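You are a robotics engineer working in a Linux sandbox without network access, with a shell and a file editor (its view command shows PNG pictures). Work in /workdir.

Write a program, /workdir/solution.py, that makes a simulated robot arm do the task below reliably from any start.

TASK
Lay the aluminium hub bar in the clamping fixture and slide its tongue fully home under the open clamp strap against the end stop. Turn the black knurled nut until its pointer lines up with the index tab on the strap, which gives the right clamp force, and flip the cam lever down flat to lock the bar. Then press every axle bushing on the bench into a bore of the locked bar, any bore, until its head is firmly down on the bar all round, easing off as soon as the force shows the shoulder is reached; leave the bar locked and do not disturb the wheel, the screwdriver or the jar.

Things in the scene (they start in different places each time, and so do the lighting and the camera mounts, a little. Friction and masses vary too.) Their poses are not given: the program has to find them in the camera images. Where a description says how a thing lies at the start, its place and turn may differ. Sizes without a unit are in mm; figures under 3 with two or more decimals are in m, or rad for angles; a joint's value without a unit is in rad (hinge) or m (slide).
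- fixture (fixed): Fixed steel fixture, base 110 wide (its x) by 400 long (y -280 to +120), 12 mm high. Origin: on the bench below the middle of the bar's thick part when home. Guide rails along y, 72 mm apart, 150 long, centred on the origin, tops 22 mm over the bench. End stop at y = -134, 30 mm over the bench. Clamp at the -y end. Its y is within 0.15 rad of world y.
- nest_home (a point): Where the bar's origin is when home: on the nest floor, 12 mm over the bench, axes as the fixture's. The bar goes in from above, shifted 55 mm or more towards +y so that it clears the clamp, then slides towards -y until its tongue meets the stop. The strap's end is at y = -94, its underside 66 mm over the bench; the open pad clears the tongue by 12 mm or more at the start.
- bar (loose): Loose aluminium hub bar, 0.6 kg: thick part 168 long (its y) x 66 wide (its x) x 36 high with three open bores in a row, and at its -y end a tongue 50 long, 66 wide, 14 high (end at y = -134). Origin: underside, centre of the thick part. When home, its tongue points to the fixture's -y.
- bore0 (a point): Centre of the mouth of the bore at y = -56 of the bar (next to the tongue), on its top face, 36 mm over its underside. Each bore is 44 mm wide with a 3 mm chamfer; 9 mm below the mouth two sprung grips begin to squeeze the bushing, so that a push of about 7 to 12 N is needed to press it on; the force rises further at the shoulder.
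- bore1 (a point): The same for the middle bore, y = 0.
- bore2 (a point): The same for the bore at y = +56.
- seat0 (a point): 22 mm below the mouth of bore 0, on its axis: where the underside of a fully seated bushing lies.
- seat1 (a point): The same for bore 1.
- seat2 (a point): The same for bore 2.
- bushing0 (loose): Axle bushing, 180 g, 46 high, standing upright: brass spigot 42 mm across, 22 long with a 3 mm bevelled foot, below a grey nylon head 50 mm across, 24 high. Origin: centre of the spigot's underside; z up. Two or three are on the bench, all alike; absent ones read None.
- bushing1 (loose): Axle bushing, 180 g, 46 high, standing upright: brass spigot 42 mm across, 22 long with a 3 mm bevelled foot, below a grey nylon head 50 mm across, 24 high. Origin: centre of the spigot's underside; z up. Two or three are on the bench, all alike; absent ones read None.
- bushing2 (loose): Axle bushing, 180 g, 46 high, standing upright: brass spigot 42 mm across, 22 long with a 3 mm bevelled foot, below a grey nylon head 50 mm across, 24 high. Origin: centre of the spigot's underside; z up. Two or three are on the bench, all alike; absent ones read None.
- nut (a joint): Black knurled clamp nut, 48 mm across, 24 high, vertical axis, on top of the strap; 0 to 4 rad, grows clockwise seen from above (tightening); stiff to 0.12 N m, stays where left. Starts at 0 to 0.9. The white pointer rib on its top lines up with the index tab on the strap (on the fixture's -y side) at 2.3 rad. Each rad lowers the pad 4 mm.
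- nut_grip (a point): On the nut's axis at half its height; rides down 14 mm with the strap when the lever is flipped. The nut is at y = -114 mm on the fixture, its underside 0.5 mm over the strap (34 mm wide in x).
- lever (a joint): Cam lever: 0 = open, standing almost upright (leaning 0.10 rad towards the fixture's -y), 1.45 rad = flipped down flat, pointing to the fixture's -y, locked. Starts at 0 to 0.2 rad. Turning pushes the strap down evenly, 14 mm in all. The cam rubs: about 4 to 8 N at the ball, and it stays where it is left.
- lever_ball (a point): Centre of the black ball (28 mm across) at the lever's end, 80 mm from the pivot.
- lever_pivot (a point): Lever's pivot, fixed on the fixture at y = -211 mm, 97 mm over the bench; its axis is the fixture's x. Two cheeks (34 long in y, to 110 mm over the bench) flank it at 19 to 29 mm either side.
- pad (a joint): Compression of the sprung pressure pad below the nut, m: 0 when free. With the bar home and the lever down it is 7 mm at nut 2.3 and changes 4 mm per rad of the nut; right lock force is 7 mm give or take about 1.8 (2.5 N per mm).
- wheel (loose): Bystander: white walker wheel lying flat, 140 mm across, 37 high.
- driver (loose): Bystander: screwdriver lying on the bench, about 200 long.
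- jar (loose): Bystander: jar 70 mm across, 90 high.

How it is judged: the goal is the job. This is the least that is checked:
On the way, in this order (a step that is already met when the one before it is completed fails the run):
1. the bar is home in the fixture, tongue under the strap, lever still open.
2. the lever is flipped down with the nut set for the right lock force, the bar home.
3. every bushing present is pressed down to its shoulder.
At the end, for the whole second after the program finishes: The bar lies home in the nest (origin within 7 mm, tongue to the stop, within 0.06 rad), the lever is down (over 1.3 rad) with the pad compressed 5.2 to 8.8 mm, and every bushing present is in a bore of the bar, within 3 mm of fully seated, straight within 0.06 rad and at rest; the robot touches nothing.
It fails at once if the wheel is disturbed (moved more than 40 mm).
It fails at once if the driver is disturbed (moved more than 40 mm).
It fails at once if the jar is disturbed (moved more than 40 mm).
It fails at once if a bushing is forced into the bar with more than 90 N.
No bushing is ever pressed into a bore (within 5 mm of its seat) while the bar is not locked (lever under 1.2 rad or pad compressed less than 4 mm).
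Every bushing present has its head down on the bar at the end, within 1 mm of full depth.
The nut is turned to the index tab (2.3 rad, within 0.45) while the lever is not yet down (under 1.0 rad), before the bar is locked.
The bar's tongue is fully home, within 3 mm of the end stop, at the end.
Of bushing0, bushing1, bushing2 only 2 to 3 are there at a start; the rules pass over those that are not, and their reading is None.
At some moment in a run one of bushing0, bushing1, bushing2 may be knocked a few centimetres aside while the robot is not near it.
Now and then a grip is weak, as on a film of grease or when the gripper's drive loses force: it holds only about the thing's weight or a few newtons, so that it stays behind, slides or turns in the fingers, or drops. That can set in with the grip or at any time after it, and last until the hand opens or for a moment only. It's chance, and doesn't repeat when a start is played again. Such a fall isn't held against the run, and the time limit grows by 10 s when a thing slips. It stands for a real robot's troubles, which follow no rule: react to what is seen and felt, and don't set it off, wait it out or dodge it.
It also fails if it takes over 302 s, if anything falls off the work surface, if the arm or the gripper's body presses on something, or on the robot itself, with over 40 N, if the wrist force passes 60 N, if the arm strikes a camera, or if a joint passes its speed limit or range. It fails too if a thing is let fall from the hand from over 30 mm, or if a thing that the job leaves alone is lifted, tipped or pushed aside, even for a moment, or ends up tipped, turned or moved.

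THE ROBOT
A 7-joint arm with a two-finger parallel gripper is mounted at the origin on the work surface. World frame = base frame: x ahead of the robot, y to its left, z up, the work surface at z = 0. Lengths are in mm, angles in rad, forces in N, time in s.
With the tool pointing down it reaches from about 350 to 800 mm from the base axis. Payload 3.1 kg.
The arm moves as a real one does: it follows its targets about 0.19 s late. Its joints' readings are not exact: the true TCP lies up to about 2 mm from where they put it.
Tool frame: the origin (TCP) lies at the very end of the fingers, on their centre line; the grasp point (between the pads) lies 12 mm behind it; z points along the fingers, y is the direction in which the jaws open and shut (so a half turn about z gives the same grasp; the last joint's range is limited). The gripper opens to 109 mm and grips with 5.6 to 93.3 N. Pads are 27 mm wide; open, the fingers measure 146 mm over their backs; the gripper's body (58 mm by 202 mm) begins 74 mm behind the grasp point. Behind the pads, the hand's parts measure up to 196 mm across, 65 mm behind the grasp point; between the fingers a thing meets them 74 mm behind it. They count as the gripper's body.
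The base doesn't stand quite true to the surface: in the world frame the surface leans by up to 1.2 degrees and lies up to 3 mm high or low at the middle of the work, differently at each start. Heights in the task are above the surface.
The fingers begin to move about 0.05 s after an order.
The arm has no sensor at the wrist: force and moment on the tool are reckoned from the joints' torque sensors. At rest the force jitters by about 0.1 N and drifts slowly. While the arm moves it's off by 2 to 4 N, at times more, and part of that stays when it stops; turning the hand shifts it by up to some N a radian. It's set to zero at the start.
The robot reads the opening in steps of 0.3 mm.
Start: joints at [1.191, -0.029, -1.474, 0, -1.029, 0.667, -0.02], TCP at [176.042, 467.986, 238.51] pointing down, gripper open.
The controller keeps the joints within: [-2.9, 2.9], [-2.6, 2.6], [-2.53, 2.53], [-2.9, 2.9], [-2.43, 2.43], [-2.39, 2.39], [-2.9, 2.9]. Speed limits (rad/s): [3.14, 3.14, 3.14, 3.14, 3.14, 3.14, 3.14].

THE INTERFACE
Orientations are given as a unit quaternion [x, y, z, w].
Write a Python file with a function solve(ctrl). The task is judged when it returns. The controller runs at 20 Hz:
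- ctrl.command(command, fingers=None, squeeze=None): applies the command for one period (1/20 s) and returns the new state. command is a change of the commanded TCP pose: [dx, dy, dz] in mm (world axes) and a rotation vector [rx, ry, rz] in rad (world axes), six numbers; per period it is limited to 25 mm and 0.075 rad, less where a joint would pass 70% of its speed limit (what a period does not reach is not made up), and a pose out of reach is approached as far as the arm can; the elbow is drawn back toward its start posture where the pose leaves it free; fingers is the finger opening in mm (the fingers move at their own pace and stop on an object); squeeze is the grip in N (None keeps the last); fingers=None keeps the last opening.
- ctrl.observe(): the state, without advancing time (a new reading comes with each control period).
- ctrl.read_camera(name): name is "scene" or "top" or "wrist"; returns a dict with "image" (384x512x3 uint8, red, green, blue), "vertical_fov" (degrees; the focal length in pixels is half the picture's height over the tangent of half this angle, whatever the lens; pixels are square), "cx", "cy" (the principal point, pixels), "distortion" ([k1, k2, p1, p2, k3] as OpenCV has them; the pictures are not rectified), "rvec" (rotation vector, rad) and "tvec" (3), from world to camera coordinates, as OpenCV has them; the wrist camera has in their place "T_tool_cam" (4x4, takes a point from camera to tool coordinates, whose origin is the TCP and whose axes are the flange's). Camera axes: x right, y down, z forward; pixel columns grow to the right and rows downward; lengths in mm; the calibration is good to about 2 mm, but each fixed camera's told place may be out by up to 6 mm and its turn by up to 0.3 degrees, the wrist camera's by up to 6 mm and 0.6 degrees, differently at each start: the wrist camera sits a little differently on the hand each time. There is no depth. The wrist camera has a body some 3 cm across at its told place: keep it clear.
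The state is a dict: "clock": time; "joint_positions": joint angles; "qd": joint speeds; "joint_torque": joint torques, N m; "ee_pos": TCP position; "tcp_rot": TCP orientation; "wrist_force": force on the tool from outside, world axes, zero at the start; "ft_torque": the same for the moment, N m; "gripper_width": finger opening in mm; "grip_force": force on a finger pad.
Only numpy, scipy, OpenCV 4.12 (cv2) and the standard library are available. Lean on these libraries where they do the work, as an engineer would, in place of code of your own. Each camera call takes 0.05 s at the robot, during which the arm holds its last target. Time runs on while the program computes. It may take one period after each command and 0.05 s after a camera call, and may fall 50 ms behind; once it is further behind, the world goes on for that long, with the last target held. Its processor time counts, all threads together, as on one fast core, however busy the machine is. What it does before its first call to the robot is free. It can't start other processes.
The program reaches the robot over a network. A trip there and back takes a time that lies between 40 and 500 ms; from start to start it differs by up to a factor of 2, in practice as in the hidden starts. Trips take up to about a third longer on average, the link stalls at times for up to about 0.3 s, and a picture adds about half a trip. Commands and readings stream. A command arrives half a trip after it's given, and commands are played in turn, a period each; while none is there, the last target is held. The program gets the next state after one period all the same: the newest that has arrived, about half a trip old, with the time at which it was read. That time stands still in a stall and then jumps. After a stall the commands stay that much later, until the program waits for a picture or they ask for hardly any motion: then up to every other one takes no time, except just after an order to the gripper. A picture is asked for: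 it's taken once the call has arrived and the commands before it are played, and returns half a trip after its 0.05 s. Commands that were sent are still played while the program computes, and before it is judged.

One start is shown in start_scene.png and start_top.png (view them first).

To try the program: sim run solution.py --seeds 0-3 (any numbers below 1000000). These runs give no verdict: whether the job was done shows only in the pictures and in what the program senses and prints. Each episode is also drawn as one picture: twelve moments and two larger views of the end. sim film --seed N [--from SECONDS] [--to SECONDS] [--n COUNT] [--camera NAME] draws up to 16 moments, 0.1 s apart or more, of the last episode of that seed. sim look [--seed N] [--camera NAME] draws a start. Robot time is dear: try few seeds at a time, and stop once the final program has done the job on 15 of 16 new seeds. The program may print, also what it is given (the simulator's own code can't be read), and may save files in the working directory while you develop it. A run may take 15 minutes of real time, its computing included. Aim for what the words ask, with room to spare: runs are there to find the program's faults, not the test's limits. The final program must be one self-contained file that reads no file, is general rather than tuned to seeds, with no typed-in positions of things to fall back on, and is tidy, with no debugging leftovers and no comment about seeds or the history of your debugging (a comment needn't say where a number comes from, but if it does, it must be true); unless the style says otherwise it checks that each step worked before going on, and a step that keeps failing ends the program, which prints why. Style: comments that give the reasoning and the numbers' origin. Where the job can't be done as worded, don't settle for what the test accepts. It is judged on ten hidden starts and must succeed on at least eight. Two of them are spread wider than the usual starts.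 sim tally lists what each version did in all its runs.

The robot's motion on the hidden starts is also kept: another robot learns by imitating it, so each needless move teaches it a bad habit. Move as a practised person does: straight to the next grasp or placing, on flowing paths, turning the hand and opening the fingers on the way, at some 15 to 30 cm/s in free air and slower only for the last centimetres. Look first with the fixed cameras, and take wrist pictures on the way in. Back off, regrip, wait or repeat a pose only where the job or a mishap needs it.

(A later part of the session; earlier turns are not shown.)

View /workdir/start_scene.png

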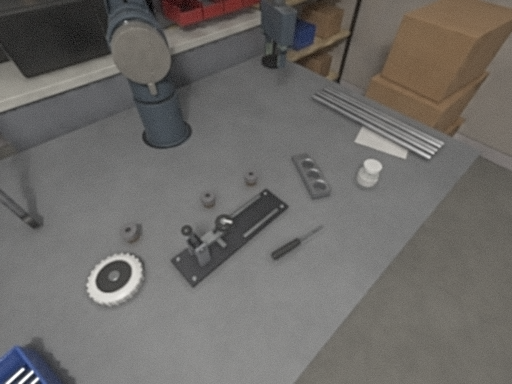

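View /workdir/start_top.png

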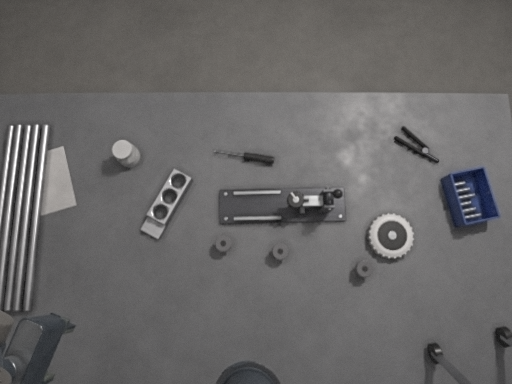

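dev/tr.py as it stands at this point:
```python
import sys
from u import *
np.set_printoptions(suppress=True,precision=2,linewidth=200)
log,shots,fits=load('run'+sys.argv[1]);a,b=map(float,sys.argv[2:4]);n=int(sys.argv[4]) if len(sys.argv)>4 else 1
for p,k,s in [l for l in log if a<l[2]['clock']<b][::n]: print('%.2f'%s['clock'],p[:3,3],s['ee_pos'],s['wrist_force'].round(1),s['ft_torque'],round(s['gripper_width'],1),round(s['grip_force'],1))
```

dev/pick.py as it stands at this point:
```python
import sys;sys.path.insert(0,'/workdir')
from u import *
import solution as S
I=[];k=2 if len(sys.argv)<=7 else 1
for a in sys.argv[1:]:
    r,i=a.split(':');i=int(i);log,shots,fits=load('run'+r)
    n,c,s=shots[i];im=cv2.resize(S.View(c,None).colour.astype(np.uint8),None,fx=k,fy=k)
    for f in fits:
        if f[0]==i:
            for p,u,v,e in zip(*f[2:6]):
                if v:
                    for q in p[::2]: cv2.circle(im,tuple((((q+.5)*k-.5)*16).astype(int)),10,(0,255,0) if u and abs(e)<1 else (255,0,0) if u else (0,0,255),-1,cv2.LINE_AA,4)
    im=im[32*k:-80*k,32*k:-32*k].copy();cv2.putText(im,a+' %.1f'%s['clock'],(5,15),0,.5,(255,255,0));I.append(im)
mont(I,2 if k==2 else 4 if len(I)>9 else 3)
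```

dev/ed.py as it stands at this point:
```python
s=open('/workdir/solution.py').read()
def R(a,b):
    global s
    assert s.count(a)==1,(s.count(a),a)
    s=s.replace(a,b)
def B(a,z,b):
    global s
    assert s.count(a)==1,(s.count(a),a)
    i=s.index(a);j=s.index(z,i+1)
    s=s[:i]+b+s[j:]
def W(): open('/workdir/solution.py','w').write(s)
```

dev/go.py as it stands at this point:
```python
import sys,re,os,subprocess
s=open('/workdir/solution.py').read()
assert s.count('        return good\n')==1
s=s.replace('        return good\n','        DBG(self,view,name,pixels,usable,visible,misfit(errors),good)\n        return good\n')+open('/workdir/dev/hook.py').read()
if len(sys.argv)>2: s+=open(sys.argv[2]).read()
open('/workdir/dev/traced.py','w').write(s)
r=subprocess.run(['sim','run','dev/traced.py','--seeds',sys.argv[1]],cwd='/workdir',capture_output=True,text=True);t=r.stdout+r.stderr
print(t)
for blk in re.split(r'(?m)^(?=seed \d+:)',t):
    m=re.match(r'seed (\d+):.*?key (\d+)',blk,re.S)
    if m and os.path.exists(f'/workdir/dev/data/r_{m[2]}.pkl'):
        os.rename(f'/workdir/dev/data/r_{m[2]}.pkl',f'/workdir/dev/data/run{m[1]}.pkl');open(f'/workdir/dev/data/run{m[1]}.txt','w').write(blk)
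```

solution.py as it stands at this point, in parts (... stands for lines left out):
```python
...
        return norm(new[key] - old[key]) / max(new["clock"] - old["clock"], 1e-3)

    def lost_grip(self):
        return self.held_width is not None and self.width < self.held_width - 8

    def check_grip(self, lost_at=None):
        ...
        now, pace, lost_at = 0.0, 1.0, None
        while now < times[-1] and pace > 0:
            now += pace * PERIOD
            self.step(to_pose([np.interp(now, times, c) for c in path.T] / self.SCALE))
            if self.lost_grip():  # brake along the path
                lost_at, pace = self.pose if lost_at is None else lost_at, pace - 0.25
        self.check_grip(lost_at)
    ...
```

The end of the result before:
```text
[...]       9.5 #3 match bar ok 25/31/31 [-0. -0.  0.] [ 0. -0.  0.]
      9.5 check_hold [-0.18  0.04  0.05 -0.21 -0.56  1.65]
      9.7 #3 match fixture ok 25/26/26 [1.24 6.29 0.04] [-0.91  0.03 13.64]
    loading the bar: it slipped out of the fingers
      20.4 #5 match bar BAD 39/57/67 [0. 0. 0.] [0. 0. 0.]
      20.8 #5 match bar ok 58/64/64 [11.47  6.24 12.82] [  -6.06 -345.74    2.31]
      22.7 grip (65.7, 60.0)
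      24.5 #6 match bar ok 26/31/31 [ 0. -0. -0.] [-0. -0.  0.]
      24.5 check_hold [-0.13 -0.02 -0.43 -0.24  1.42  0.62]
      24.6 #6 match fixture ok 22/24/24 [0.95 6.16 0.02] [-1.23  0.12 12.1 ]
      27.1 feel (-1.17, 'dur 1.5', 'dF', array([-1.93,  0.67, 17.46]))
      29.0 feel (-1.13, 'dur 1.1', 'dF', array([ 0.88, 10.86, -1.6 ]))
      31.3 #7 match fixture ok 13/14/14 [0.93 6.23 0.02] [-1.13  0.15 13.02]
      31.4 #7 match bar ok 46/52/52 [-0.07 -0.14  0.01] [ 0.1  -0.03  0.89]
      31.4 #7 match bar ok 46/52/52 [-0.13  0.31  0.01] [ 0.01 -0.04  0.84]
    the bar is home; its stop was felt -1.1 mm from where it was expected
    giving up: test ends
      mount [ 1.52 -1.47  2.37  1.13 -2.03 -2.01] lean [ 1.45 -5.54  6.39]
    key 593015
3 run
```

```bash
cd /workdir/dev; python3 tr.py 14 8.6 9.8 1;echo; python3 tr.py 16 10.3 11.6 2; python3 pick.py 15:4 16:5; cd ..; sim film --seed 14 --from 8.8 --to 9.7 --n 8 --camera wrist
```

View /workdir/m.png

```text
8.66 [472.89  79.73  85.  ] [448.37  78.24  90.19] [-0.7  2.  -6. ] [-0.2   0.2  -0.22] 65.7 60.0
8.71 [483.61  80.31  82.65] [449.03  78.3   89.55] [-1.6  1.8 -6.9] [-0.17  0.33 -0.18] 65.7 60.0
8.74 [496.29  80.99  79.87] [450.24  78.37  89.09] [-1.7  1.6 -8.8] [-0.09  0.2  -0.17] 65.7 60.0
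8.81 [509.93  81.73  76.88] [455.24  78.65  88.37] [-3.7  0.9 -8.9] [-0.06  0.16 -0.17] 65.7 60.0
8.86 [523.48  82.47  73.91] [461.55  79.08  87.53] [-3.1  0.9 -8.7] [-0.04  0.06 -0.16] 65.7 60.0
8.89 [535.51  83.12  71.27] [466.68  79.39  86.68] [-0.8  0.8 -8.7] [ 0.   -0.02 -0.08] 65.7 60.0
8.94 [545.51  83.66  68.71] [474.53  79.8   84.95] [-0.1  0.8 -8.9] [-0.05 -0.18 -0.12] 65.7 60.0
9.01 [553.4   84.08  66.06] [484.82  80.4   82.29] [-3.1  1.2 -7.1] [-0.1   0.36 -0.16] 65.7 60.0
9.06 [559.05  84.38  63.23] [494.95  80.88  79.82] [-4.2  0.5 -0.3] [-0.12  0.26 -0.13] 66.5 0.0
9.11 [562.47  84.55  60.08] [508.04  81.64  78.  ] [-2.5  1.4 -0.9] [-0.09 -0.09 -0.24] 68.9 0.0
9.16 [563.73  84.59  55.84] [521.54  82.49  75.95] [0.2 1.3 0.8] [-0.05 -0.18 -0.17] 69.7 0.0
9.21 [563.73  84.57  51.34] [532.73  83.08  72.92] [0.3 0.9 1.1] [-0.05 -0.12 -0.11] 69.2 0.0
9.26 [563.73  84.54  46.84] [541.52  83.4   69.37] [-1.   1.5 -0.5] [-0.04 -0.22 -0.21] 63.0 0.0
9.31 [563.72  84.51  42.75] [548.84  83.7   65.79] [-1.7  0.7 -0.7] [ 0.01 -0.26 -0.15] 54.5 0.0
9.36 [563.72  84.5   40.94] [554.75  83.95  62.29] [0.3 0.7 0.3] [-0.05 -0.11 -0.1 ] 45.0 0.0
9.40 [563.72  84.5   40.45] [557.32  84.21  59.43] [-2.8  2.8 10.4] [ 0.07  0.59 -0.06] 36.7 5.1
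9.45 [563.72  84.5   40.2 ] [561.12  83.62  57.3 ] [-1.6 -2.5 17. ] [-1.21  0.62 -0.08] 26.6 7.7
9.50 [563.72  84.5   40.2 ] [565.91  84.09  54.57] [ 1.9 -0.4  9.6] [-0.41 -0.68 -0.11] 16.5 4.1
9.55 [563.72  84.5   40.2 ] [564.38  84.25  52.59] [-9.4  0.9 41.1] [-0.49  2.64 -0.19] 6.9 18.6
9.61 [563.72  84.5   40.2 ] [565.26  84.37  51.88] [-8.3 -0.2 57.2] [-0.73  2.94 -0.08] 2.1 26.1
9.66 [563.72  84.5   40.2 ] [567.07  84.57  51.6 ] [-9.2  0.3 56.7] [-0.54  2.63 -0.2 ] 0.8 26.2

10.34 [638.96  63.86  65.4 ] [570.94  64.29  83.5 ] [-2.4  0.2 -7.8] [0.09 0.48 0.08] 65.7 60.0
10.43 [643.72  63.81  58.03] [594.96  64.26  79.65] [-1.   0.4  0.6] [0.04 0.28 0.12] 69.2 0.0
10.53 [643.69  63.76  49.03] [617.62  64.01  73.49] [0.3 0.7 0.2] [0.13 0.08 0.03] 66.5 0.0
10.62 [643.66  63.73  43.05] [630.29  63.77  67.28] [ 0.2 -0.8 -0. ] [-0.15  0.07  0.15] 52.9 0.0
10.73 [643.66  63.73  42.31] [638.19  63.33  60.61] [-4.8 -1.5 38.1] [-0.72  2.38  0.3 ] 30.1 20.6
10.83 [643.66  63.73  42.31] [649.44  63.85  55.05] [5.6 0.6 9.4] [ 0.11 -0.85  0.23] 9.8 5.1
10.93 [643.66  63.73  42.31] [651.04  63.76  50.95] [ 0.3  1.6 22.7] [0.39 0.35 0.02] 1.1 9.3
11.04 [643.66  63.73  42.31] [653.55  63.82  50.09] [ 3.4  0.  26.4] [-0.03 -0.38  0.11] 0.5 12.0
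11.15 [643.66  63.73  42.31] [655.14  63.85  49.56] [ 5.6 -1.4 24.5] [-0.51 -1.05  0.08] 0.5 11.6
11.24 [643.66  63.73  42.31] [655.51  63.86  49.46] [ 6.  -1.6 24.8] [-0.51 -1.07  0.06] 0.5 11.5
11.34 [643.66  63.73  42.31] [655.69  63.85  49.39] [ 6.3 -0.9 24.5] [-0.39 -1.15 -0.01] 0.5 11.4
11.45 [643.66  63.73  42.31] [655.8   63.86  49.35] [ 5.9 -0.8 24.1] [-0.36 -1.09 -0.01] 0.5 11.4
11.54 [643.66  63.73  42.31] [655.9   63.86  49.33] [ 5.7 -0.8 24.5] [-0.32 -1.01  0.04] 0.5 11.3
picture: /workdir/pics/part_1_14.png
```

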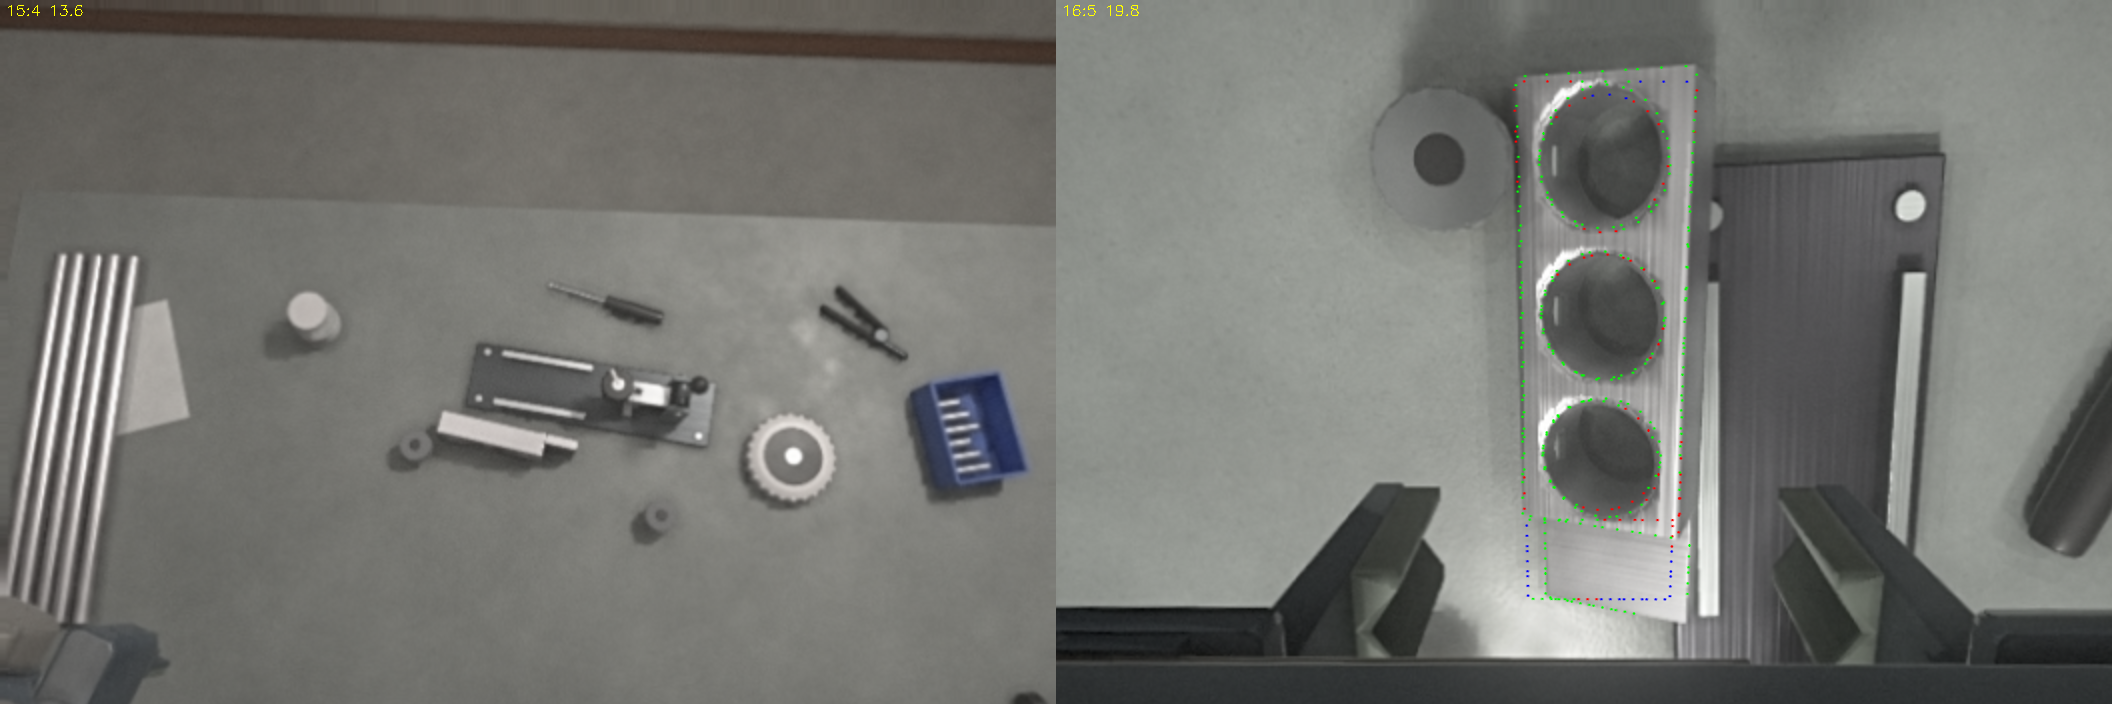

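```bash
cd /workdir/dev; python3 - <<'E'
from ed import *
R('self.held_width - 8','self.held_width - 3')
R('''            self.step(to_pose([np.interp(now, times, c) for c in path.T] / self.SCALE))
''','''            pose = to_pose([np.interp(now, times, c) for c in path.T] / self.SCALE)
            if lost_at is not None:  # do not come down on what has fallen
                pose[2, 3] = max(pose[2, 3], min(lost_at[2, 3], self.target[2, 3] + 15))
            self.step(pose)
''')
W()
E
cd ..; python3 dev/go.py 14 dev/inj_bar.py | grep -v "drawn\| ok"; awk 'length>115{print FILENAME":"FNR": "length}' solution.py; sed -n '/^class Arm/,$p' solution.py | head -c 29000
```

```bash
cd /workdir; sed -n '/# -- the lever/,$p' solution.py
```

```text
seed 14: ran (37.27 s, 3.2 s of it while the program computed)
  peaks (forces smoothed over 0.04 s; joint_speed as a share of its limit): {'wrist_N': 15.38, 'joint_speed': 0.45}
  printed:
      0.5 read_nut [0.33 0.57]
      5.0 grip (65.7, 60.0)
      8.4 check_hold [ 0.06 -0.14 -0.47  0.08  4.18 -0.25]
    loading the bar: it slipped out of the fingers
      18.5 #5 match bar BAD 30/53/59 [0. 0. 0.] [0. 0. 0.]
      20.8 grip (66.0, 59.6)
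    loading the bar: it slipped out of the fingers
      24.6 #6 match bar BAD 33/61/62 [0. 0. 0.] [0. 0. 0.]
      26.7 grip (65.7, 60.1)
      28.7 check_hold [-0.15 -0.05 -0.62  0.07  1.33 -0.72]
      31.5 feel (-0.54, 'dur 1.8', 'dF', array([-3.34, -0.21, 15.33]))
      33.4 feel (-0.96, 'dur 1.1', 'dF', array([ 2.01,  8.28, -4.22]))
    the bar is home; its stop was felt -1.0 mm from where it was expected
    giving up: test ends
      mount [-1.66 -0.56  0.37 -1.19  3.88  0.65] lean [-1.28 -6.61  2.16]
    key 271981
1 run

solution.py:1316: 118
class Arm:
    SCALE = np.array([1, 1, 1, TURN_ARM, TURN_ARM, TURN_ARM])

    def __init__(self, ctrl):
        self.ctrl = ctrl
        self.state = ctrl.observe()
        self.recent = deque([self.state], maxlen=8)
        # Until it first moves the arm hangs a centimetre below its target, the stated start.
        self.start = self.target = rigid(*START_TCP, rz=yaw_of(self.pose))
        self.opening, self.squeeze = 109.0, 30.0
        self.held_width = None
        self.force_zero = np.zeros(3)

    @property
    def pose(self):
        return hand_pose(self.state)

    @property
    def width(self):
        return self.state["gripper_width"]

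    def step(self, target=None):
        target = self.target if target is None else target
        turn = Rotation.from_matrix(target[:3, :3] @ self.target[:3, :3].T).as_rotvec()
        change = np.r_[target[:3, 3] - self.target[:3, 3], turn]
        self.target = target
        self.state = self.ctrl.command(change, fingers=self.opening, squeeze=self.squeeze)
        if self.state["clock"] > self.recent[-1]["clock"]:  # a stalled link repeats its reading
            self.recent.append(self.state)

    def wait(self, done, seconds=2.5):
        for _ in range(round(seconds / PERIOD)):
            if done():
                return True
            self.step()
        return False

    def rate(self, key):
        """How fast a reading has changed over the last two periods."""
        old, new = self.recent[max(-3, -len(self.recent))], self.recent[-1]
        return norm(new[key] - old[key]) / max(new["clock"] - old["clock"], 1e-3)

    def lost_grip(self):
        return self.held_width is not None and self.width < self.held_width - 3

    def check_grip(self, lost_at=None):
        if self.lost_grip():
            self.held_width = None
            raise Dropped("it slipped out of the fingers", self.pose if lost_at is None else lost_at)

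    def move(self, *legs):
        """One flowing motion through the legs (pose, speed), with rounded corners."""
        knots, limits = [to_coords(self.target) * self.SCALE], []
        for pose, speed in legs:
            knot = to_coords(pose) * self.SCALE
            if norm(knot - knots[-1]) > 0.05:
                knots.append(knot)
                limits.append(speed)
        if not limits:
            return
        marks = np.r_[0, np.cumsum(norm(np.diff(knots, axis=0), axis=1))]
        along = np.linspace(0, marks[-1], int(marks[-1]) + 5)
        limit = np.array(limits, float)[np.searchsorted(marks[1:-1], along)]
        # Averaging over 50 mm of path rounds a corner by at most 9 mm; the window
        # narrows towards the ends, which stay straight.
        half = np.minimum(25, 0.55 * np.minimum(along, marks[-1] - along))
        window = along[:, None] + half[:, None] * np.linspace(-1, 1, 51)
        path = np.array([np.interp(window, marks, c).mean(1) for c in np.transpose(knots)]).T
        steps = np.maximum(norm(np.diff(path, axis=0), axis=1), 1e-6)
        bend = norm(np.diff(np.diff(path, axis=0) / steps[:, None], axis=0), axis=1) / steps[1:]
        speed = np.minimum(limit, np.r_[0, np.sqrt(1.5 * ACCEL / (bend + 1e-9)), 0])
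        for k in range(len(steps)):
            speed[k + 1] = min(speed[k + 1], np.sqrt(speed[k] ** 2 + 2 * ACCEL * steps[k]))
        for k in reversed(range(len(steps))):
            speed[k] = min(speed[k], np.sqrt(speed[k + 1] ** 2 + 2 * ACCEL * steps[k]))
        times = np.r_[0, np.cumsum(2 * steps / (speed[1:] + speed[:-1]))]
        now, pace, lost_at = 0.0, 1.0, None
        while now < times[-1] and pace > 0:
            now += pace * PERIOD
            pose = to_pose([np.interp(now, times, c) for c in path.T] / self.SCALE)
            if lost_at is not None:  # do not come down on what has fallen
                pose[2, 3] = max(pose[2, 3], min(lost_at[2, 3], self.target[2, 3] + 15))
            self.step(pose)
            if self.lost_grip():  # brake along the path
                lost_at, pace = self.pose if lost_at is None else lost_at, pace - 0.25
        self.check_grip(lost_at)

    def settle(self):
        """Come to rest."""
        def arrived():
            return (norm(self.state["ee_pos"] - self.target[:3, 3]) < 4 and self.rate("ee_pos") < 15
                    and turn_between(self.pose, self.target) < 0.015)
        if not self.wait(arrived):
            self.target = self.pose  # the controller drops what it could not reach

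    def feel(self, direction, expected, beyond, force):
        """Advance until `force` stops the hand, then ease off.  Returns how far past the
        `expected` distance that was, or None if nothing is met within `beyond` of it."""
        start, sent, past = self.target, 0.0, None
        # The arm gives like a spring (measured: 9 N/mm at 460 mm from the base, 4.7 at 710),
        # so capping the target's lead caps the force at 38 N whatever the delay.
        stiffness = 9 * (460 / norm(start[:2, 3])) ** 1.5
        for _ in range(round((6 + (expected + beyond) / 3) / PERIOD)):
            gone = (self.state["ee_pos"] - start[:3, 3]) @ direction
            push = min((self.force_zero - s["wrist_force"]) @ direction for s in list(self.recent)[-2:])
            if push > force and (self.rate("ee_pos") < 2 or push > force + 10):
                past = gone - expected
                break
            if gone > expected + beyond or self.lost_grip():
                break
            # 15 mm/s up to where the force should be building, a creep from there on.
            ahead = max(min(sent + 15 * PERIOD, expected + 0.7 * force / stiffness), sent + 3 * PERIOD)
            sent = max(sent, min(ahead, gone + 38 / stiffness))
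            self.step(rigid(*sent * direction) @ start)
        # With the target back at the hand, some 40% of the force remains (measured): go a little further.
        self.step(rigid(*(gone - 0.25 * max(push, 0) / stiffness) * direction) @ start)
        self.check_grip()
        return past

    def grip(self, squeeze, size):
        self.wait(lambda: norm(self.state["ee_pos"] - self.target[:3, 3]) < 10)
        for _ in range(3):  # the fingers obey 0.14 s sooner than the arm
            self.step()
        self.opening, self.squeeze = 0.0, squeeze
        self.wait(lambda: self.width < size - 5 or self.state["grip_force"] > squeeze / 2
                  or (self.width < size + 3 and self.rate("gripper_width") < 5))
        if abs(self.width - size) > 5:
            raise Mishap(f"the fingers closed to {self.width:.0f} mm, not {size}")
        self.held_width = self.width

    def release(self, opening):
        """Open the fingers and wait until they are clear of what they held."""
        # Letting go under load would make the arm spring forward.
        self.wait(lambda: norm(self.state["wrist_force"] - self.force_zero) < 14, 1.0)
        self.opening, self.held_width = opening, None
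        self.wait(lambda: self.width > opening - 6)


# ------------------------------------------------------------------ the job

def raised(T, height):
    return T @ rigid(z=height)


class Job:
    EXACT = (0.01, 0.01, 0.01, 1e-4, 1e-4, 1e-4)  # spread of a frame that is known
    ON_BENCH = (10, 10, 0.7, 0.003, 0.003, 0.06)  # of a thing found by the top camera
    LET_GO = (15, 15, 0.7, 0.003, 0.003, 0.1)     # of one that slipped from the fingers
    PARKED_HAND = (START_TCP[0], START_TCP[1] + 110, 0, 130)  # what it hides from the top camera

    def __init__(self, ctrl):
        self.ctrl, self.arm, self.tracker = ctrl, Arm(ctrl), Tracker()
        self.lever = 0.1        # its angle: the middle of its starting range until it is seen
        self.nut = None         # its angle
        self.bystanders = None  # posts for the wheel and the jar; the hand stays above the screwdriver
        self.bar_places = []    # the bar's poses on the bench at each pick
        self.count = 0          # of bushings
        self.standing = []      # (x, y) of the loose bushings
        self.toppled = None     # (x, y) of one that has fallen over
        self.filled = []        # y of the bores that hold one
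        self.picked_at = None   # the hand's pose at the last pick
        self.seen_from = None   # the hand's pose at the last wrist picture
        # The bench leans about the middle of the arm's reach; spreads are half the stated bounds.
        self.tracker.put("lean", None, rigid(x=550), (0.01, 0.01, 2, 0.01, 0.01, 1e-4))
        self.tracker.put("bench", "lean", rigid(x=-550), self.EXACT)

    # -- seeing

    def where(self, name):
        """A frame's pose as the arm must aim for it: measured from the hand in the last
        picture, which cancels the error of the joint readings thereabouts."""
        return self.seen_from @ self.tracker.between("hand", name)

    def on_bench(self, xy, yaw=0.0):
        """Pose, in the bench's frame, of a thing standing at a world (x, y)."""
        return rigid(*apply(inv(self.where("bench")), [*xy, 0])[:2], rz=yaw)

    def top_picture(self):
        shot = self.ctrl.read_camera("top")
        return View(shot, inv(rigid(*np.ravel(shot["tvec"]), *np.ravel(shot["rvec"]))))

    def wrist_picture(self):
        first = "camera" not in self.tracker.frames
        if not first:
            self.arm.settle()
        shot = self.ctrl.read_camera("wrist")
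        self.arm.state = self.ctrl.observe()
        self.arm.force_zero = self.arm.state["wrist_force"]  # it drifts, and here the hand is still and free
        self.seen_from, width = self.arm.pose, self.arm.width
        self.tracker.put("hand", None, self.seen_from, (0.4, 0.4, 0.3, 0.001, 0.001, 0.002))
        view = View(shot, None)
        if first:  # the fingers show how the camera really sits on the hand
            self.tracker.put("camera", "hand", FLIP @ shot["T_tool_cam"], (3, 3, 3, 0.006, 0.006, 0.006))
            if not self.tracker.match(view, "hand", finger_outline(width), 24, [rigid(z=z) for z in (-5, 0, 5)]):
                print("the fingers are unclear in the wrist picture; starting from the told mount")
        view.pose = self.where("camera")
        # What the hand hides: its body, the fingers and their slides (measured, with a margin).
        parts = [corners((-29, 28.7), (-101, 101), (86, 94))]
        for side in (1, -1):
            parts.append(corners((-15, 15.5), side * (width / 2 + np.array([-1.5, 20])), (-1, 70)))
            parts.append(corners((-20, 25), side * (width / 2 + np.array([-3, 48])), (70, 86)))
        view.clear = view.without(apply(self.seen_from, part) for part in parts)
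        return view

    def survey(self):
        """Find everything in the top picture, before the arm gets in its way."""
        view = self.top_picture()
        self.wrist_picture()
        fixture = find_fixture(view)
        self.tracker.put("fixture", "bench", fixture, self.ON_BENCH)
        # The strap and the nut ride up to 2 mm lower as the lever starts further over.
        self.tracker.put("strap", "fixture", np.eye(4), (0.1, 0.1, 0.8, 1e-4, 1e-4, 1e-4))
        self.nut = read_nut(view, fixture, np.arange(0, 0.91, 0.03), 7)[0]
        wheel = (*find_wheel(view), 37, 72)
        taken = covered([*self.fixture_posts(), wheel, self.PARKED_HAND], 5)
        self.tracker.put("bar", "bench", find_bar(view, taken), self.ON_BENCH)
        taken |= covered(self.bar_posts(), 5)
        self.bystanders = np.array([wheel, (*find_jar(view, taken), 90, 36)])
        self.standing = find_bushings(view, np.eye(4), taken)
        self.count = max(2, len(self.standing))

    def step_aside(self):
        """Clear the top camera's view to look for something lost."""
        self.arm.move(*self.way_to(self.arm.start, 60))
        self.arm.settle()
        return self.top_picture()

    def loose_bushings(self, view):
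        view.clear = view.without(apply(self.seat(y), BUSHING_HULL) for y in self.filled)
        return find_bushings(view, self.where("bench"), covered([*self.bystanders, self.PARKED_HAND], 0))

    def update_bushings(self, view):
        """Take the bushings' places from a wrist picture, as one may have been knocked aside.
        Returns those that are in the picture."""
        view.pose = self.where("camera")
        seen = self.loose_bushings(view)
        fresh, known = list(seen), list(self.standing)
        while fresh and known:  # pair them off, nearest first
            gap, i, k = min((norm(a - b), i, k) for i, a in enumerate(fresh) for k, b in enumerate(known))
            if gap > 100:
                break
            del fresh[i], known[k]
        self.standing = (seen + known)[:len(BORES) - len(self.filled)]
        return seen

    def match_fixture(self, view, reach=0, hidden=()):
        hidden = [apply(self.where("bar"), BAR_HULL), *self.clamp_hulls(), *hidden]
        nudges = [rigid(z=z, rz=a) for z in (-4, 0, 4) for a in (-0.03, -0.015, 0, 0.015, 0.03)]
        return self.tracker.match(view, "fixture", FIXTURE_EDGES, reach, nudges, hidden)

    def match_bar_in_nest(self, view, hidden=()):
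        return self.tracker.match(view, "bar", BAR_EDGES, hidden=[*self.clamp_hulls(), *hidden])

    def clamp_hulls(self):
        return [apply(self.where("strap"), hull) for hull in CLAMP_HULLS]

    # -- what is in the way

    def fixture_posts(self):
        plate = [(x, y, RAIL_TOP, 15) for x in (-41, -14, 14, 41) for y in np.linspace(-266, 106, 20)]
        cheeks = [(x, -211, 111, 20) for x in (-17, 17)]
        ball = [(*ball_at(self.lever + a) + (0, 0, 14), 14) for a in (-0.1, 0.1)]
        strap = [(0, NUT_Y, HUB_TOP + 2, 26), (0, -165, TAB_TOP, 26)]
        return np.r_[posts_at(self.where("fixture"), plate + cheeks + ball), posts_at(self.where("strap"), strap)]

    def bar_posts(self):
        return posts_at(self.where("bar"), [(x, y, BAR_TOP, 18) for x in (-17, 17)
                                            for y in np.linspace(-118, 68, 10)])

    def obstacles(self, with_bar=True):
        loose = [*self.bystanders, *((*xy, BUSHING_TOP, 25) for xy in self.standing)]
< truncated 6 characters >  posts = [self.fixture_posts(), posts_at(self.where("bench"), loose)]
        if with_bar:
            posts.append(self.bar_posts())
            posts += [posts_at(self.seat(y), [(0, 0, BUSHING_TOP, 25)]) for y in self.filled]
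        return np.vstack(posts)

    def free_spots(self, near):
        """Places within easy reach where a bushing can be set down, nearest first."""
        posts, spots = self.obstacles(), GRID[::16, ::16].reshape(-1, 2)
        free = (cdist(spots, posts[:, :2]) - posts[:, 3]).min(1) > 70
        return sorted(spots[free & (abs(norm(spots, axis=1) - 500) < 130)], key=lambda xy: norm(xy - near))[:30]

    def seat(self, bore):
        return self.where("bar") @ rigid(y=bore, z=BAR_TOP - SPIGOT)

    def way_to(self, goal, lift=0.0, load=(), with_bar=True):
        """Legs of a free move to goal that first draws back by `lift`."""
        boxes = hand_boxes(max(self.arm.opening, self.arm.width)) + list(load)
        start = raised(self.arm.target, lift)
        way = [start] + route(start, goal, boxes, self.obstacles(with_bar))
        # A brisk start sways the hand by 5 mm (measured), so the first centimetre is gentle.
        return [(raised(self.arm.target, min(lift, 12)), NEAR)] + [(T, FAST) for T in way]

    def descend(self, grasp, clear):
        """Make the last correction on the way down, finishing it `clear` above the grasp."""
        self.arm.move(*self.way_to(raised(grasp, clear)), (raised(grasp, 20), FAST), (grasp, NEAR))

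    @staticmethod
    def attempt(what, step, recover):
        for tried in range(1, TRIES + 1):
            try:
                return step()
            except Mishap as mishap:
                if tried == TRIES:
                    raise GiveUp(f"{what} failed {TRIES} times; last: {mishap}") from None
                print(f"{what}: {mishap}")
                recover(mishap)

    def set_down(self, goal, reach, with_bar):
        """After a mishap, set what the hand still holds on the bench, firmly enough to turn it
        flat.  It reaches `reach` from the fingers and may hang askew."""
        height = 0.4 * reach + 15
        load = [(0, 0, reach, 33, -height - 10)]
        with suppress(Dropped):
            self.arm.move(*self.way_to(raised(goal, height), 30, load, with_bar))
            self.arm.feel(-goal[:3, 2], height, 5, 20)

    # -- the bar

    def bar_in_nest(self):
        bar = self.tracker.between("fixture", "bar")
        return abs(bar[0, 3]) < 6 and abs(yaw_of(bar)) < 0.08 and bar[1, 3] < 100 and abs(bar[2, 3] - FLOOR) < 4

    def plan_bar_grasp(self, sides=(PI / 2, -PI / 2)):
        """(hand's pose on the bar, opening): across the bar near its balance point, shifted or
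        raised only if a neighbour is in the way, from the side that needs least turning."""
        bar, nest, posts = self.where("bar"), self.where("fixture"), self.obstacles(with_bar=False)

        def turning(side):
            pick = bar @ rigid(y=BAR_BALANCE, rz=side)
            return (turn_between(self.arm.target, pick) + turn_between(pick, nest @ rigid(rz=side))
                    + 100 * (abs(wrist_angle(pick)) > WRIST_RANGE - 0.15))

        side = min(sides, key=turning)
        # At 17 over the underside the fingers clear the rails; at 23 the hand's body clears the jar well.
        options = [(y, z, opening) for y in np.arange(-45, 41, 10) for z in (17, 23) for opening in (86, 76)]
        y, z, opening = min(options, key=lambda o: (
            crowding(bar @ rigid(0, o[0], o[1], rz=side), o[2], posts)
            + abs(o[0] - BAR_BALANCE) / 15 + o[1] / 20 - o[2] / 25))
        return rigid(0, y, z, rz=side), opening

    def match_loose_bar(self, view, first_look):
        """Measure the bar lying flat or, failing that, propped on whatever it fell on."""
        tracker = self.tracker
        reach, turn, share = (30, 0.08, 0.45) if first_look else (55, 0.2, 0.65)
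        flat = [rigid(z=z, rz=a) for z in (-6, 0, 6) for a in np.arange(-turn, turn + 0.01, 0.04)]
        if tracker.match(view, "bar", BAR_EDGES, reach, flat, share=share):
            return
        tracker.put("bar", "bench", tracker.between("bench", "bar"), (15, 15, 20, 0.2, 0.2, 0.1))
        leans = np.arange(-0.45, 0.46, 0.15)
        propped = [rigid(0, 0, 100 * abs(a) + 33 * abs(b), a, b, c)
                   for a, b, c in product(leans, leans, (-0.04, 0.04))]
        if not tracker.match(view, "bar", BAR_EDGES, 30, propped):
            raise Lost("it is not where it was expected")

    def pick_bar(self):
        arm, first_look = self.arm, not self.bar_places
        hold, arm.opening = self.plan_bar_grasp()
        expected = self.where("bar")
        # From 120 mm up and a little back the whole bar is in the picture.
        arm.move(*self.way_to(expected @ hold @ rigid(x=-20, z=120), 0 if first_look else 25))
        view = self.wrist_picture()
        self.match_loose_bar(view, first_look)
        self.bar_places.append(self.tracker.between("bench", "bar"))
        if first_look:  # the top camera errs alike for the bar and its neighbours
            self.bystanders[:, :2] += (self.where("bar") - expected)[:2, 3]
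        self.update_bushings(view)
        hold, arm.opening = self.plan_bar_grasp([yaw_of(hold)])
        self.picked_at = self.where("bar") @ hold
        self.descend(self.picked_at, 60)
        arm.grip(60, 66)
        return hold

    def lay_bar(self, hold):
        """Carry the bar to the fixture and lower it between the rails; returns how it is held."""
        arm, tracker = self.arm, self.tracker
        middle = apply(inv(hold), [0, -25, 0])
        load = [(middle[0], 0, 109, 33, middle[2])]
        # The bar hides what is under it, so the fixture is viewed from just short of it.
        side = np.copysign(1, tracker.between("fixture", "bar")[0, 3] - 20)
        viewpoint = self.where("fixture") @ rigid(115 * side, LAY_SHIFT, 75) @ hold
        arm.move(*self.way_to(viewpoint, 58, load, with_bar=False))
        view = self.wrist_picture()
        hold = self.check_hold(view, "bar", BAR_EDGES, hold, 5, 0.1)
        if not self.match_fixture(view, 32):
            raise Mishap("the fixture is unclear in the wrist picture")
        nest = self.where("fixture")
        above = nest @ rigid(0, LAY_SHIFT, RAIL_TOP + 3) @ hold
        arm.move(*self.way_to(raised(above, 25), 0, load, with_bar=False), (above, NEAR))
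        past = arm.feel(-nest[:3, 2], RAIL_TOP + 1 - FLOOR, 5, 8)  # the load sags 2 mm (measured)
        if past is not None and past < -4:  # if only one end is down, a firmer push levels it
            past = arm.feel(-nest[:3, 2], -past, 5, 25)
        if past is not None and past < -6:
            raise Mishap("it came down on a rail")
        if past is None:
            arm.release(76)
            raise Dropped("the fingers slid down it", arm.pose)
        return hold

    def check_hold(self, view, name, edges, hold, shift, swing):
        """See how a thing sits in the fingers: as gripped, or else sunk between the pads, moved
        along them by about `shift` or turned by about `swing`.  Returns the hand's pose on it."""
        tracker = self.tracker
        self.arm.check_grip()
        tracker.put("pads", "hand", rigid(z=10), (0.6, 0.3, 0.8, 0.004, 0.005, 0.004))
        tracker.put(name, "pads", inv(raised(hold, 10)), self.EXACT)
        if tracker.match(view, name, edges) and abs(tracker.between("hand", "pads")[2, 3] - 10) < 2.5:
            return hold
        tracker.put("pads", "hand", rigid(z=10), (shift, 0.3, 6, 0.004, swing, 0.004))
        slips = [inv(hold) @ rigid(z=z, ry=a) @ hold for z in (0, -6, -12) for a in swing * np.arange(-4, 5)]
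        if not tracker.match(view, name, edges, 30, slips):
            raise Mishap("it has turned in the fingers")
        print(f"the {name} has slipped in the fingers; allowing for it")
        return tracker.between(name, "hand")

    def load_bar(self):
        """Bring the bar home; returns the picture, taken over the nut, that confirms it."""
        arm, tracker = self.arm, self.tracker
        hold = self.pick_bar()
        if not self.bar_in_nest():
            hold = self.lay_bar(hold)
        nest = self.where("fixture")
        _, short, height = (inv(nest) @ arm.target @ inv(hold))[:3, 3]
        last = np.clip(short, 0, 2)
        arm.move((nest @ rigid(0, last, height) @ hold, NEAR))
        past = arm.feel(-nest[:3, 1], last, 4, 11)  # sliding takes about 3 N (measured)
        arm.release(76)
        if past is None:
            raise Dropped("the fingers slid along it", arm.pose)
        tracker.put("bar", "fixture", rigid(y=max(-past, 0), z=FLOOR), (1, 2, 0.1, 0.001, 0.001, 0.008))
        if past < -4.5:
            raise Mishap(f"it stuck {-past:.0f} mm short of the stop")
        view = self.view_nut()
        if self.match_bar_in_nest(view) and tracker.between("fixture", "bar")[1, 3] > 2.2:
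            raise Mishap("it is short of the stop")
        # From here on the stop tells its place along the rails better than a picture does.
        tracker.put("bar", "fixture", rigid(z=FLOOR), (1, 0.3, 0.1, 0.001, 0.001, 0.008))
        self.match_bar_in_nest(view)
        print(f"the bar is home; its stop was felt {past:+.1f} mm from where it was expected")
        return view

    def recover_bar(self, mishap):
        """Empty the hand and work out where to look for the bar next."""
        tracker, bench = self.tracker, self.where("bench")
        if self.arm.held_width is not None:
            hold = inv(bench @ self.bar_places[-1]) @ self.picked_at
            self.set_down(bench @ self.bar_places[0] @ hold, 125, with_bar=False)
            tracker.put("bar", "bench", self.bar_places[0], self.LET_GO)
        self.arm.release(76)
        if isinstance(mishap, Dropped):
            x, y, _ = apply(inv(self.where("fixture")), mishap.place)
            if abs(x) < 6 and y < 100:  # over the nest
                tracker.put("bar", "fixture", rigid(y=LAY_SHIFT / 2, z=FLOOR), self.LET_GO)
                return
            if norm(mishap.place[:2] - self.picked_at[:2, 3]) < 20:  # it stayed behind
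                tracker.put("bar", "bench", self.bar_places[-1], self.LET_GO)
                return
        if isinstance(mishap, Lost):
            found = find_bar(self.step_aside(), covered([*self.bystanders, self.PARKED_HAND], 0))
            tracker.put("bar", "bench", found, self.LET_GO)

    # -- the nut

    def nut_grasp(self):
        """(hand's pose on the nut, turn to make).  The hand's body meets the lever's ball when
        the jaws are within 0.42 rad of the fixture's y, so a stroke is centred on the fixture's
        x and kept to 2.2 rad.  The fingertips pass 1.5 mm over the index tab."""
        turn = np.clip(NUT_SET - self.nut, -2.2, 2.2)
        nut = self.where("strap") @ rigid(0, NUT_Y, TAB_TOP + TIP + 1.5)

        def cost(middle):
            first, last = (nut @ rigid(rz=middle + s * turn / 2) for s in (1, -1))
            return (turn_between(self.arm.target, first)
                    + 100 * max(0, abs(wrist_angle(first)) - WRIST_RANGE, abs(wrist_angle(last)) - WRIST_RANGE))

        return nut @ rigid(rz=min((PI / 2, -PI / 2), key=cost) + turn / 2), turn

    def view_nut(self):
        self.arm.move(*self.way_to(raised(self.nut_grasp()[0], 36), 30))
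        view = self.wrist_picture()
        self.match_fixture(view, 5)
        return view

    def see_pointer(self, view):
        self.tracker.match(view, "strap", HUB_EDGES)
        view.pose = self.where("camera")
        self.nut, contrast = read_nut(view, self.where("strap"), np.arange(-0.1, 4.1, 0.01), 0)
        if contrast < 0.2:
            raise GiveUp("the nut's pointer cannot be seen")

    def set_nut(self, view):
        arm = self.arm
        self.see_pointer(view)
        for _ in range(TRIES):
            grasp, turn = self.nut_grasp()
            arm.opening = 66
            arm.move((grasp, FAST if turn_between(arm.target, grasp) > 0.3 else NEAR))
            try:
                arm.grip(35, 48)
                arm.move((grasp @ rigid(rz=-turn), FAST))
                arm.wait(lambda: turn_between(arm.pose, arm.target) < 0.05)
            except Mishap as mishap:
                print(f"turning the nut: {mishap}")
            arm.release(66)
            view = self.wrist_picture()
            self.match_fixture(view)
            self.match_bar_in_nest(view)
            self.see_pointer(view)
            if abs(self.nut - NUT_SET) < 0.12:  # the pointer's tip is then within the tab's width
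                print(f"the nut is set at {self.nut:.2f} rad")
                return
            print(f"turning the nut: it is at {self.nut:.2f} rad")
        raise GiveUp(f"the nut stays at {self.nut:.2f} rad")

    # -- the lever

    def see_lever(self):
        view = self.wrist_picture()
        self.match_fixture(view)
        view.pose = self.where("camera")
        angle, fit = read_lever(view, self.where("fixture"), np.arange(-0.06, 1.55, 0.015))
        if fit < 0.55:
            raise Mishap("its ball is unclear in the wrist picture")
        self.lever = angle

    def flip_lever(self):
        """Take the ball with the jaws along the pivot's axis, so that it can turn between the
        pads, and lead it round its arc to the stop."""
        arm = self.arm
        side = np.copysign(PI / 2, wrist_angle(arm.target))

        def at(angle):
            return self.where("fixture") @ rigid(*ball_at(angle) - (0, 0, 12), rz=side)

        arm.opening = 72
        at_nut = apply(inv(self.where("fixture")), arm.target[:3, 3])[1] > NUT_Y - 30
        arm.move(*self.way_to(at(self.lever - 0.1), 36 if at_nut else 0))
        self.see_lever()
        arm.opening = 45
        arm.move((at(self.lever), NEAR))
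        arm.grip(25, 28)
        arm.move(*((at(a), 120) for a in np.linspace(self.lever, LEVER_DOWN - 0.025, 20)))
        past = arm.feel(-self.where("fixture")[:3, 2], 3, 4, 14)  # the cam rubs with up to 8 N
        arm.release(60)
        if past is not None and abs(past) < 2.5:  # the stop was felt where it belongs
            self.lever = LEVER_DOWN
        else:
            self.see_lever()
        if self.lever < LEVER_DOWN - 0.07:  # pictures read up to 0.06 low (measured)
            raise Mishap(f"it is only at {self.lever:.2f} rad")
        print("the lever is down")
        self.tracker.put("strap", "fixture", rigid(z=-14), (0.1, 0.1, 0.3, 1e-4, 1e-4, 1e-4))

    def recover_lever(self, mishap):
        self.arm.release(72)
        if isinstance(mishap, Dropped):  # the ball is about a pad's width behind where that was felt
            _, y, z = apply(inv(self.where("fixture")), mishap.place)
            self.lever = max(self.lever, np.arctan2(-211 - y, z + 12 - 97) - 0.4)

    # -- the bushings

    def plan_bushing_grasp(self, bushing):
        """(hand's pose, opening) with room for the fi
```

```text
    # -- the lever

    def see_lever(self):
        view = self.wrist_picture()
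        self.match_fixture(view)
        view.pose = self.where("camera")
        angle, fit = read_lever(view, self.where("fixture"), np.arange(-0.06, 1.55, 0.015))
        if fit < 0.55:
            raise Mishap("its ball is unclear in the wrist picture")
        self.lever = angle

    def flip_lever(self):
        """Take the ball with the jaws along the pivot's axis, so that it can turn between the
        pads, and lead it round its arc to the stop."""
        arm = self.arm
        side = np.copysign(PI / 2, wrist_angle(arm.target))

        def at(angle):
            return self.where("fixture") @ rigid(*ball_at(angle) - (0, 0, 12), rz=side)

        arm.opening = 72
        at_nut = apply(inv(self.where("fixture")), arm.target[:3, 3])[1] > NUT_Y - 30
        arm.move(*self.way_to(at(self.lever - 0.1), 36 if at_nut else 0))
        self.see_lever()
        arm.opening = 45
        arm.move((at(self.lever), NEAR))
        arm.grip(25, 28)
        arm.move(*((at(a), 120) for a in np.linspace(self.lever, LEVER_DOWN - 0.025, 20)))
        past = arm.feel(-self.where("fixture")[:3, 2], 3, 4, 14)  # the cam rubs with up to 8 N
        arm.release(60)
        if past is not None and abs(past) < 2.5:  # the stop was felt where it belongs
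            self.lever = LEVER_DOWN
        else:
            self.see_lever()
        if self.lever < LEVER_DOWN - 0.07:  # pictures read up to 0.06 low (measured)
            raise Mishap(f"it is only at {self.lever:.2f} rad")
        print("the lever is down")
        self.tracker.put("strap", "fixture", rigid(z=-14), (0.1, 0.1, 0.3, 1e-4, 1e-4, 1e-4))

    def recover_lever(self, mishap):
        self.arm.release(72)
        if isinstance(mishap, Dropped):  # the ball is about a pad's width behind where that was felt
            _, y, z = apply(inv(self.where("fixture")), mishap.place)
            self.lever = max(self.lever, np.arctan2(-211 - y, z + 12 - 97) - 0.4)

    # -- the bushings

    def plan_bushing_grasp(self, bushing):
        """(hand's pose, opening) with room for the fingers and the least turning, there and on
        to the bar, where the jaws must lie across the row of bores."""
        posts, bar = self.obstacles(), self.where("bar")
        distance = norm(posts[:, :2] - bushing[:2, 3], axis=1)
        posts = posts[(distance > 15) & (distance < max(200, np.sort(distance)[10]))]  # its neighbours
        options = []
        for yaw in yaw_of(bar) - yaw_of(bushing) + np.arange(-PI, PI, PI / 24):
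            grasp = bushing @ rigid(z=BUSHING_GRIP, rz=yaw)
            if abs(wrist_angle(grasp)) < WRIST_RANGE:
                turning = (turn_between(self.arm.target, grasp)
                           + min(turn_between(grasp, bar @ rigid(rz=s)) for s in (PI / 2, -PI / 2)))
                options += [(crowding(grasp, opening, posts) + turning / 2 - opening / 30, grasp, opening)
                            for opening in (68, 59)]
        return min(options, key=lambda o: o[0])[1:]

    def view_bushing(self):
        """Go to the nearest loose bushing and measure it; returns its entry in `standing`."""
        arm, tracker = self.arm, self.tracker
        if not self.standing:
            raise Lost("no other is seen standing on the bench")
        place = min(self.standing, key=lambda xy: norm(xy - arm.target[:2, 3]))
        grasp, _ = self.plan_bushing_grasp(self.where("bench") @ self.on_bench(place))
        arm.opening = 68
        # The first viewpoint covers most places a knock can send it; the second is for the rest.
        for height, lift in ((95, 30), (210, 0)):
            arm.move(*self.way_to(grasp @ rigid(x=-35, z=height), lift))
            view = self.wrist_picture()
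            seen = self.update_bushings(view)
            place = min(self.standing, key=lambda xy: norm(xy - place))
            if not any(xy is place for xy in seen):
                continue
            # One that fell on the fixture stands higher; its size in the picture tells how high.
            fell = norm(self.fixture_posts()[:, :2] - place, axis=1).min() < 28
            spread, levels = ((15, 15, 25, 0.2, 0.2, 0.01), range(0, 49, 12)) if fell else (self.ON_BENCH, [0])
            tracker.put("bushing", "bench", self.on_bench(place), spread)
            if tracker.match(view, "bushing", BUSHING_EDGES, 35, [rigid(z=z) for z in levels]):
                top = apply(tracker.between("bench", "bushing"), [0, 0, BUSHING_TOP])  # surer than its lean
                tracker.put("bushing", "bench", rigid(*top - (0, 0, BUSHING_TOP)), self.EXACT)
                return place
        raise Lost("it is not where it was expected")

    def across(self, bore):
        """The hand's turn at a bore: jaws across the row, whichever way round is nearer."""
        return min((rigid(rz=s) for s in (PI / 2, -PI / 2)),
                   key=lambda turn: turn_between(self.arm.target, self.seat(bore) @ turn))

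    def fetch_bushing(self):
        """Bring the bushing in view to the mouth of the free bore that is quickest to reach;
        returns that bore."""
        arm, hold = self.arm, rigid(z=BUSHING_GRIP)
        self.picked_at, arm.opening = self.plan_bushing_grasp(self.where("bushing"))
        self.descend(self.picked_at, 45)
        arm.grip(50, 50)
        load = [(0, 0, 22, 22, -BUSHING_GRIP)]
        ways = {y: self.way_to(raised(self.seat(y), SPIGOT + 18) @ self.across(y) @ hold, 35, load)
                for y in BORES if y not in self.filled}
        bore = min(ways, key=lambda y: norm(np.diff([T[:3, 3] for T, _ in ways[y]], axis=0), axis=1).sum())
        arm.move(*ways[bore])
        view = self.wrist_picture()
        hold = self.check_hold(view, "bushing", BUSHING_EDGES, hold, 0.7, 0.01)  # it hangs plumb
        hidden = [apply(T, BUSHING_HULL) for T in [self.where("bushing"), *map(self.seat, self.filled)]]
        self.match_fixture(view, hidden=hidden)
        self.tracker.match(view, "strap", HUB_EDGES, hidden=hidden)
        self.match_bar_in_nest(view, hidden)
        arm.move((raised(self.seat(bore), SPIGOT) @ self.across(bore) @ hold, NEAR))
        return bore

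    def fit_bushing(self):
        """Press a bushing in until the shoulder is felt at the right depth."""
        arm = self.arm
        while self.toppled and not self.standing:  # two quarter turns if it is on its head
            self.right_bushing()
        place = self.view_bushing()
        self.standing = [xy for xy in self.standing if xy is not place]
        on_bench = self.tracker.between("bench", "bushing")[2, 3] < 3
        x, y, z = self.tracker.between("bar", "bushing")[:3, 3]
        bore = min(BORES, key=lambda b: abs(b - y))
        if np.hypot(x, y - bore) < 8 and z < BAR_TOP and bore not in self.filled:  # it fell into a bore
            past = self.press_with_fingertips(bore)
        else:
            bore = self.fetch_bushing()
            past = arm.feel(-self.seat(bore)[:3, 2], SPIGOT, 3, SHOULDER)
            if past is not None and past < 5 - SPIGOT:
                raise Mishap("it met the bore's rim")
            arm.release(68)
            # The depth is good to 1 mm (measured).  Off that, the fingers have slid on the head;
            # and one that was not picked from the flat bench may be held askew.
            if past is None or abs(past) > 1.6 or not on_bench:
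                past = self.press_with_fingertips(bore)
        print(f"a bushing is seated; its shoulder was felt {past:+.1f} mm from where it was expected")
        self.filled.append(bore)

    def press_with_fingertips(self, bore):
        """Finish a doubtful press on top of the head, which squares it and gauges its height."""
        print("a bushing may not be fully down; pressing on its head")
        arm, seat = self.arm, self.seat(bore)
        over = raised(seat, BUSHING_TOP + TIP + SPIGOT + 5) @ self.across(bore)
        arm.move((over, FAST))
        arm.settle()
        arm.opening = 0
        arm.wait(lambda: arm.width < 15)
        past = arm.feel(-seat[:3, 2], SPIGOT + 5, 3, SHOULDER + 5)
        arm.move((raised(arm.target, 10), NEAR))
        if past is None or past < -2:
            raise Dropped("it is not seated in the bore", arm.pose)
        return past

    def right_bushing(self):
        """Give a toppled bushing a quarter turn towards upright: take it with the hand leaning
        one way and set it down on a free spot leaning the other."""
        arm, posts, xy = self.arm, self.obstacles(), self.toppled
        arm.opening = 64
        overhead = rigid(*xy, 140, rz=np.arctan2(xy[1], xy[0]) + PI / 2) @ rigid(x=-75)  # the camera, that is
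        arm.move(*self.way_to(self.where("bench") @ overhead, 30))
        view = self.wrist_picture()
        bench = self.where("bench")
        brass = find_brass(view, bench)
        if brass is None:
            raise Lost("it has rolled away")
        xy, upended = brass[0], brass[1] > 34  # the spigot shows 42 wide end on, 22 from the side
        if upended:
            headings, turn = np.arange(0, 2 * PI, PI / 6), PI / 2
            grip = np.r_[xy, BUSHING_TOP - BUSHING_GRIP]
        else:
            headings, turn = [lying_heading(view, bench, xy)], PI / 2 - 0.15  # its thinner end sags
            grip = apply(rigid(*xy, 25, rz=headings[0]), [BUSHING_GRIP - SPIGOT / 2, 0, 0])

        def hand(point, heading, lean, flip):
            return bench @ rigid(*point, rz=heading) @ rigid(ry=lean) @ rigid(rz=flip)

        def awkward(T):
            wrist = norm(apply(T, [0, 0, 300])[:2])  # it must stay within the arm's reach too
            return crowding(T, 64, posts) + ((wrist - 560) / 150) ** 2 + (wrist_angle(T) / 2) ** 6

        heading, lean, flip = min(product(headings, (0.55, 0.8, 1.0), (0, PI)), key=lambda o: awkward(hand(grip, *o)))
        pick = hand(grip, heading, lean, flip)
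        if crowding(pick, 64, posts) > 9:
            raise Lost("it lies where the hand has no room")
        spots = [(*spot, 25 if upended else BUSHING_GRIP) for spot in self.free_spots(xy)]
        spot = min(spots, key=lambda s: awkward(hand(s, heading, lean - turn, flip)) + norm(s - grip) / 200)
        place = hand(spot, heading, lean - turn, flip)
        over = max(T[2, 3] for T in route(pick, place, [(0, 0, 110, 110, -35)], posts))
        high = rigid(z=max(over - grip[2], 50))
        arm.move((high @ raised(pick, 45), FAST / 2), (raised(pick, 45), FAST / 2), (pick, NEAR))
        arm.grip(50, 50)
        arm.move((high @ pick, FAST / 2), (high @ place, FAST / 2), (rigid(z=10) @ place, NEAR))
        arm.settle()
        arm.force_zero = arm.state["wrist_force"]
        arm.feel(-bench[:3, 2], 6, 10, 8)
        arm.release(64)
        arm.move((raised(arm.target, 50), FAST / 2), (high @ raised(hand(spot, heading, 0, flip), 45), FAST / 2))
        self.toppled = spot[:2] if upended else None
        if not upended:
            self.standing.append(place[:2, 3])

    def recover_bushing(self, mishap):
        if self.arm.held_width is not None:  # it will stand square on the flat bench
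            spot = self.free_spots(self.arm.target[:2, 3])[0]
            self.picked_at = self.where("bench") @ rigid(*spot, BUSHING_GRIP, rz=yaw_of(self.arm.target))
            self.set_down(self.picked_at, 35, with_bar=True)
        self.arm.release(59)
        if isinstance(mishap, Dropped) and not self.toppled:  # look first where it fell
            self.standing.append(mishap.place[:2])
        elif isinstance(mishap, Lost) or self.toppled:
            view = self.step_aside()
            self.standing = self.loose_bushings(view)
            brass = find_brass(view, self.where("bench"))
            self.toppled = brass and tuple(brass[0])
        else:
            self.standing.append(self.picked_at[:2, 3])

    def run(self):
        self.survey()
        self.set_nut(self.attempt("loading the bar", self.load_bar, self.recover_bar))
        self.attempt("flipping the lever", self.flip_lever, self.recover_lever)
        while len(self.filled) < self.count or (self.standing and len(self.filled) < len(BORES)):
            self.attempt("fitting a bushing", self.fit_bushing, self.recover_bushing)
        self.arm.move((raised(self.arm.target, 70), FAST))
        self.arm.settle()
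        print(f"done: the bar is locked and {len(self.filled)} bushings are seated")


def solve(ctrl):
    cv2.setNumThreads(1)
    try:
        Job(ctrl).run()
    except GiveUp as reason:
        print(f"giving up: {reason}")
```

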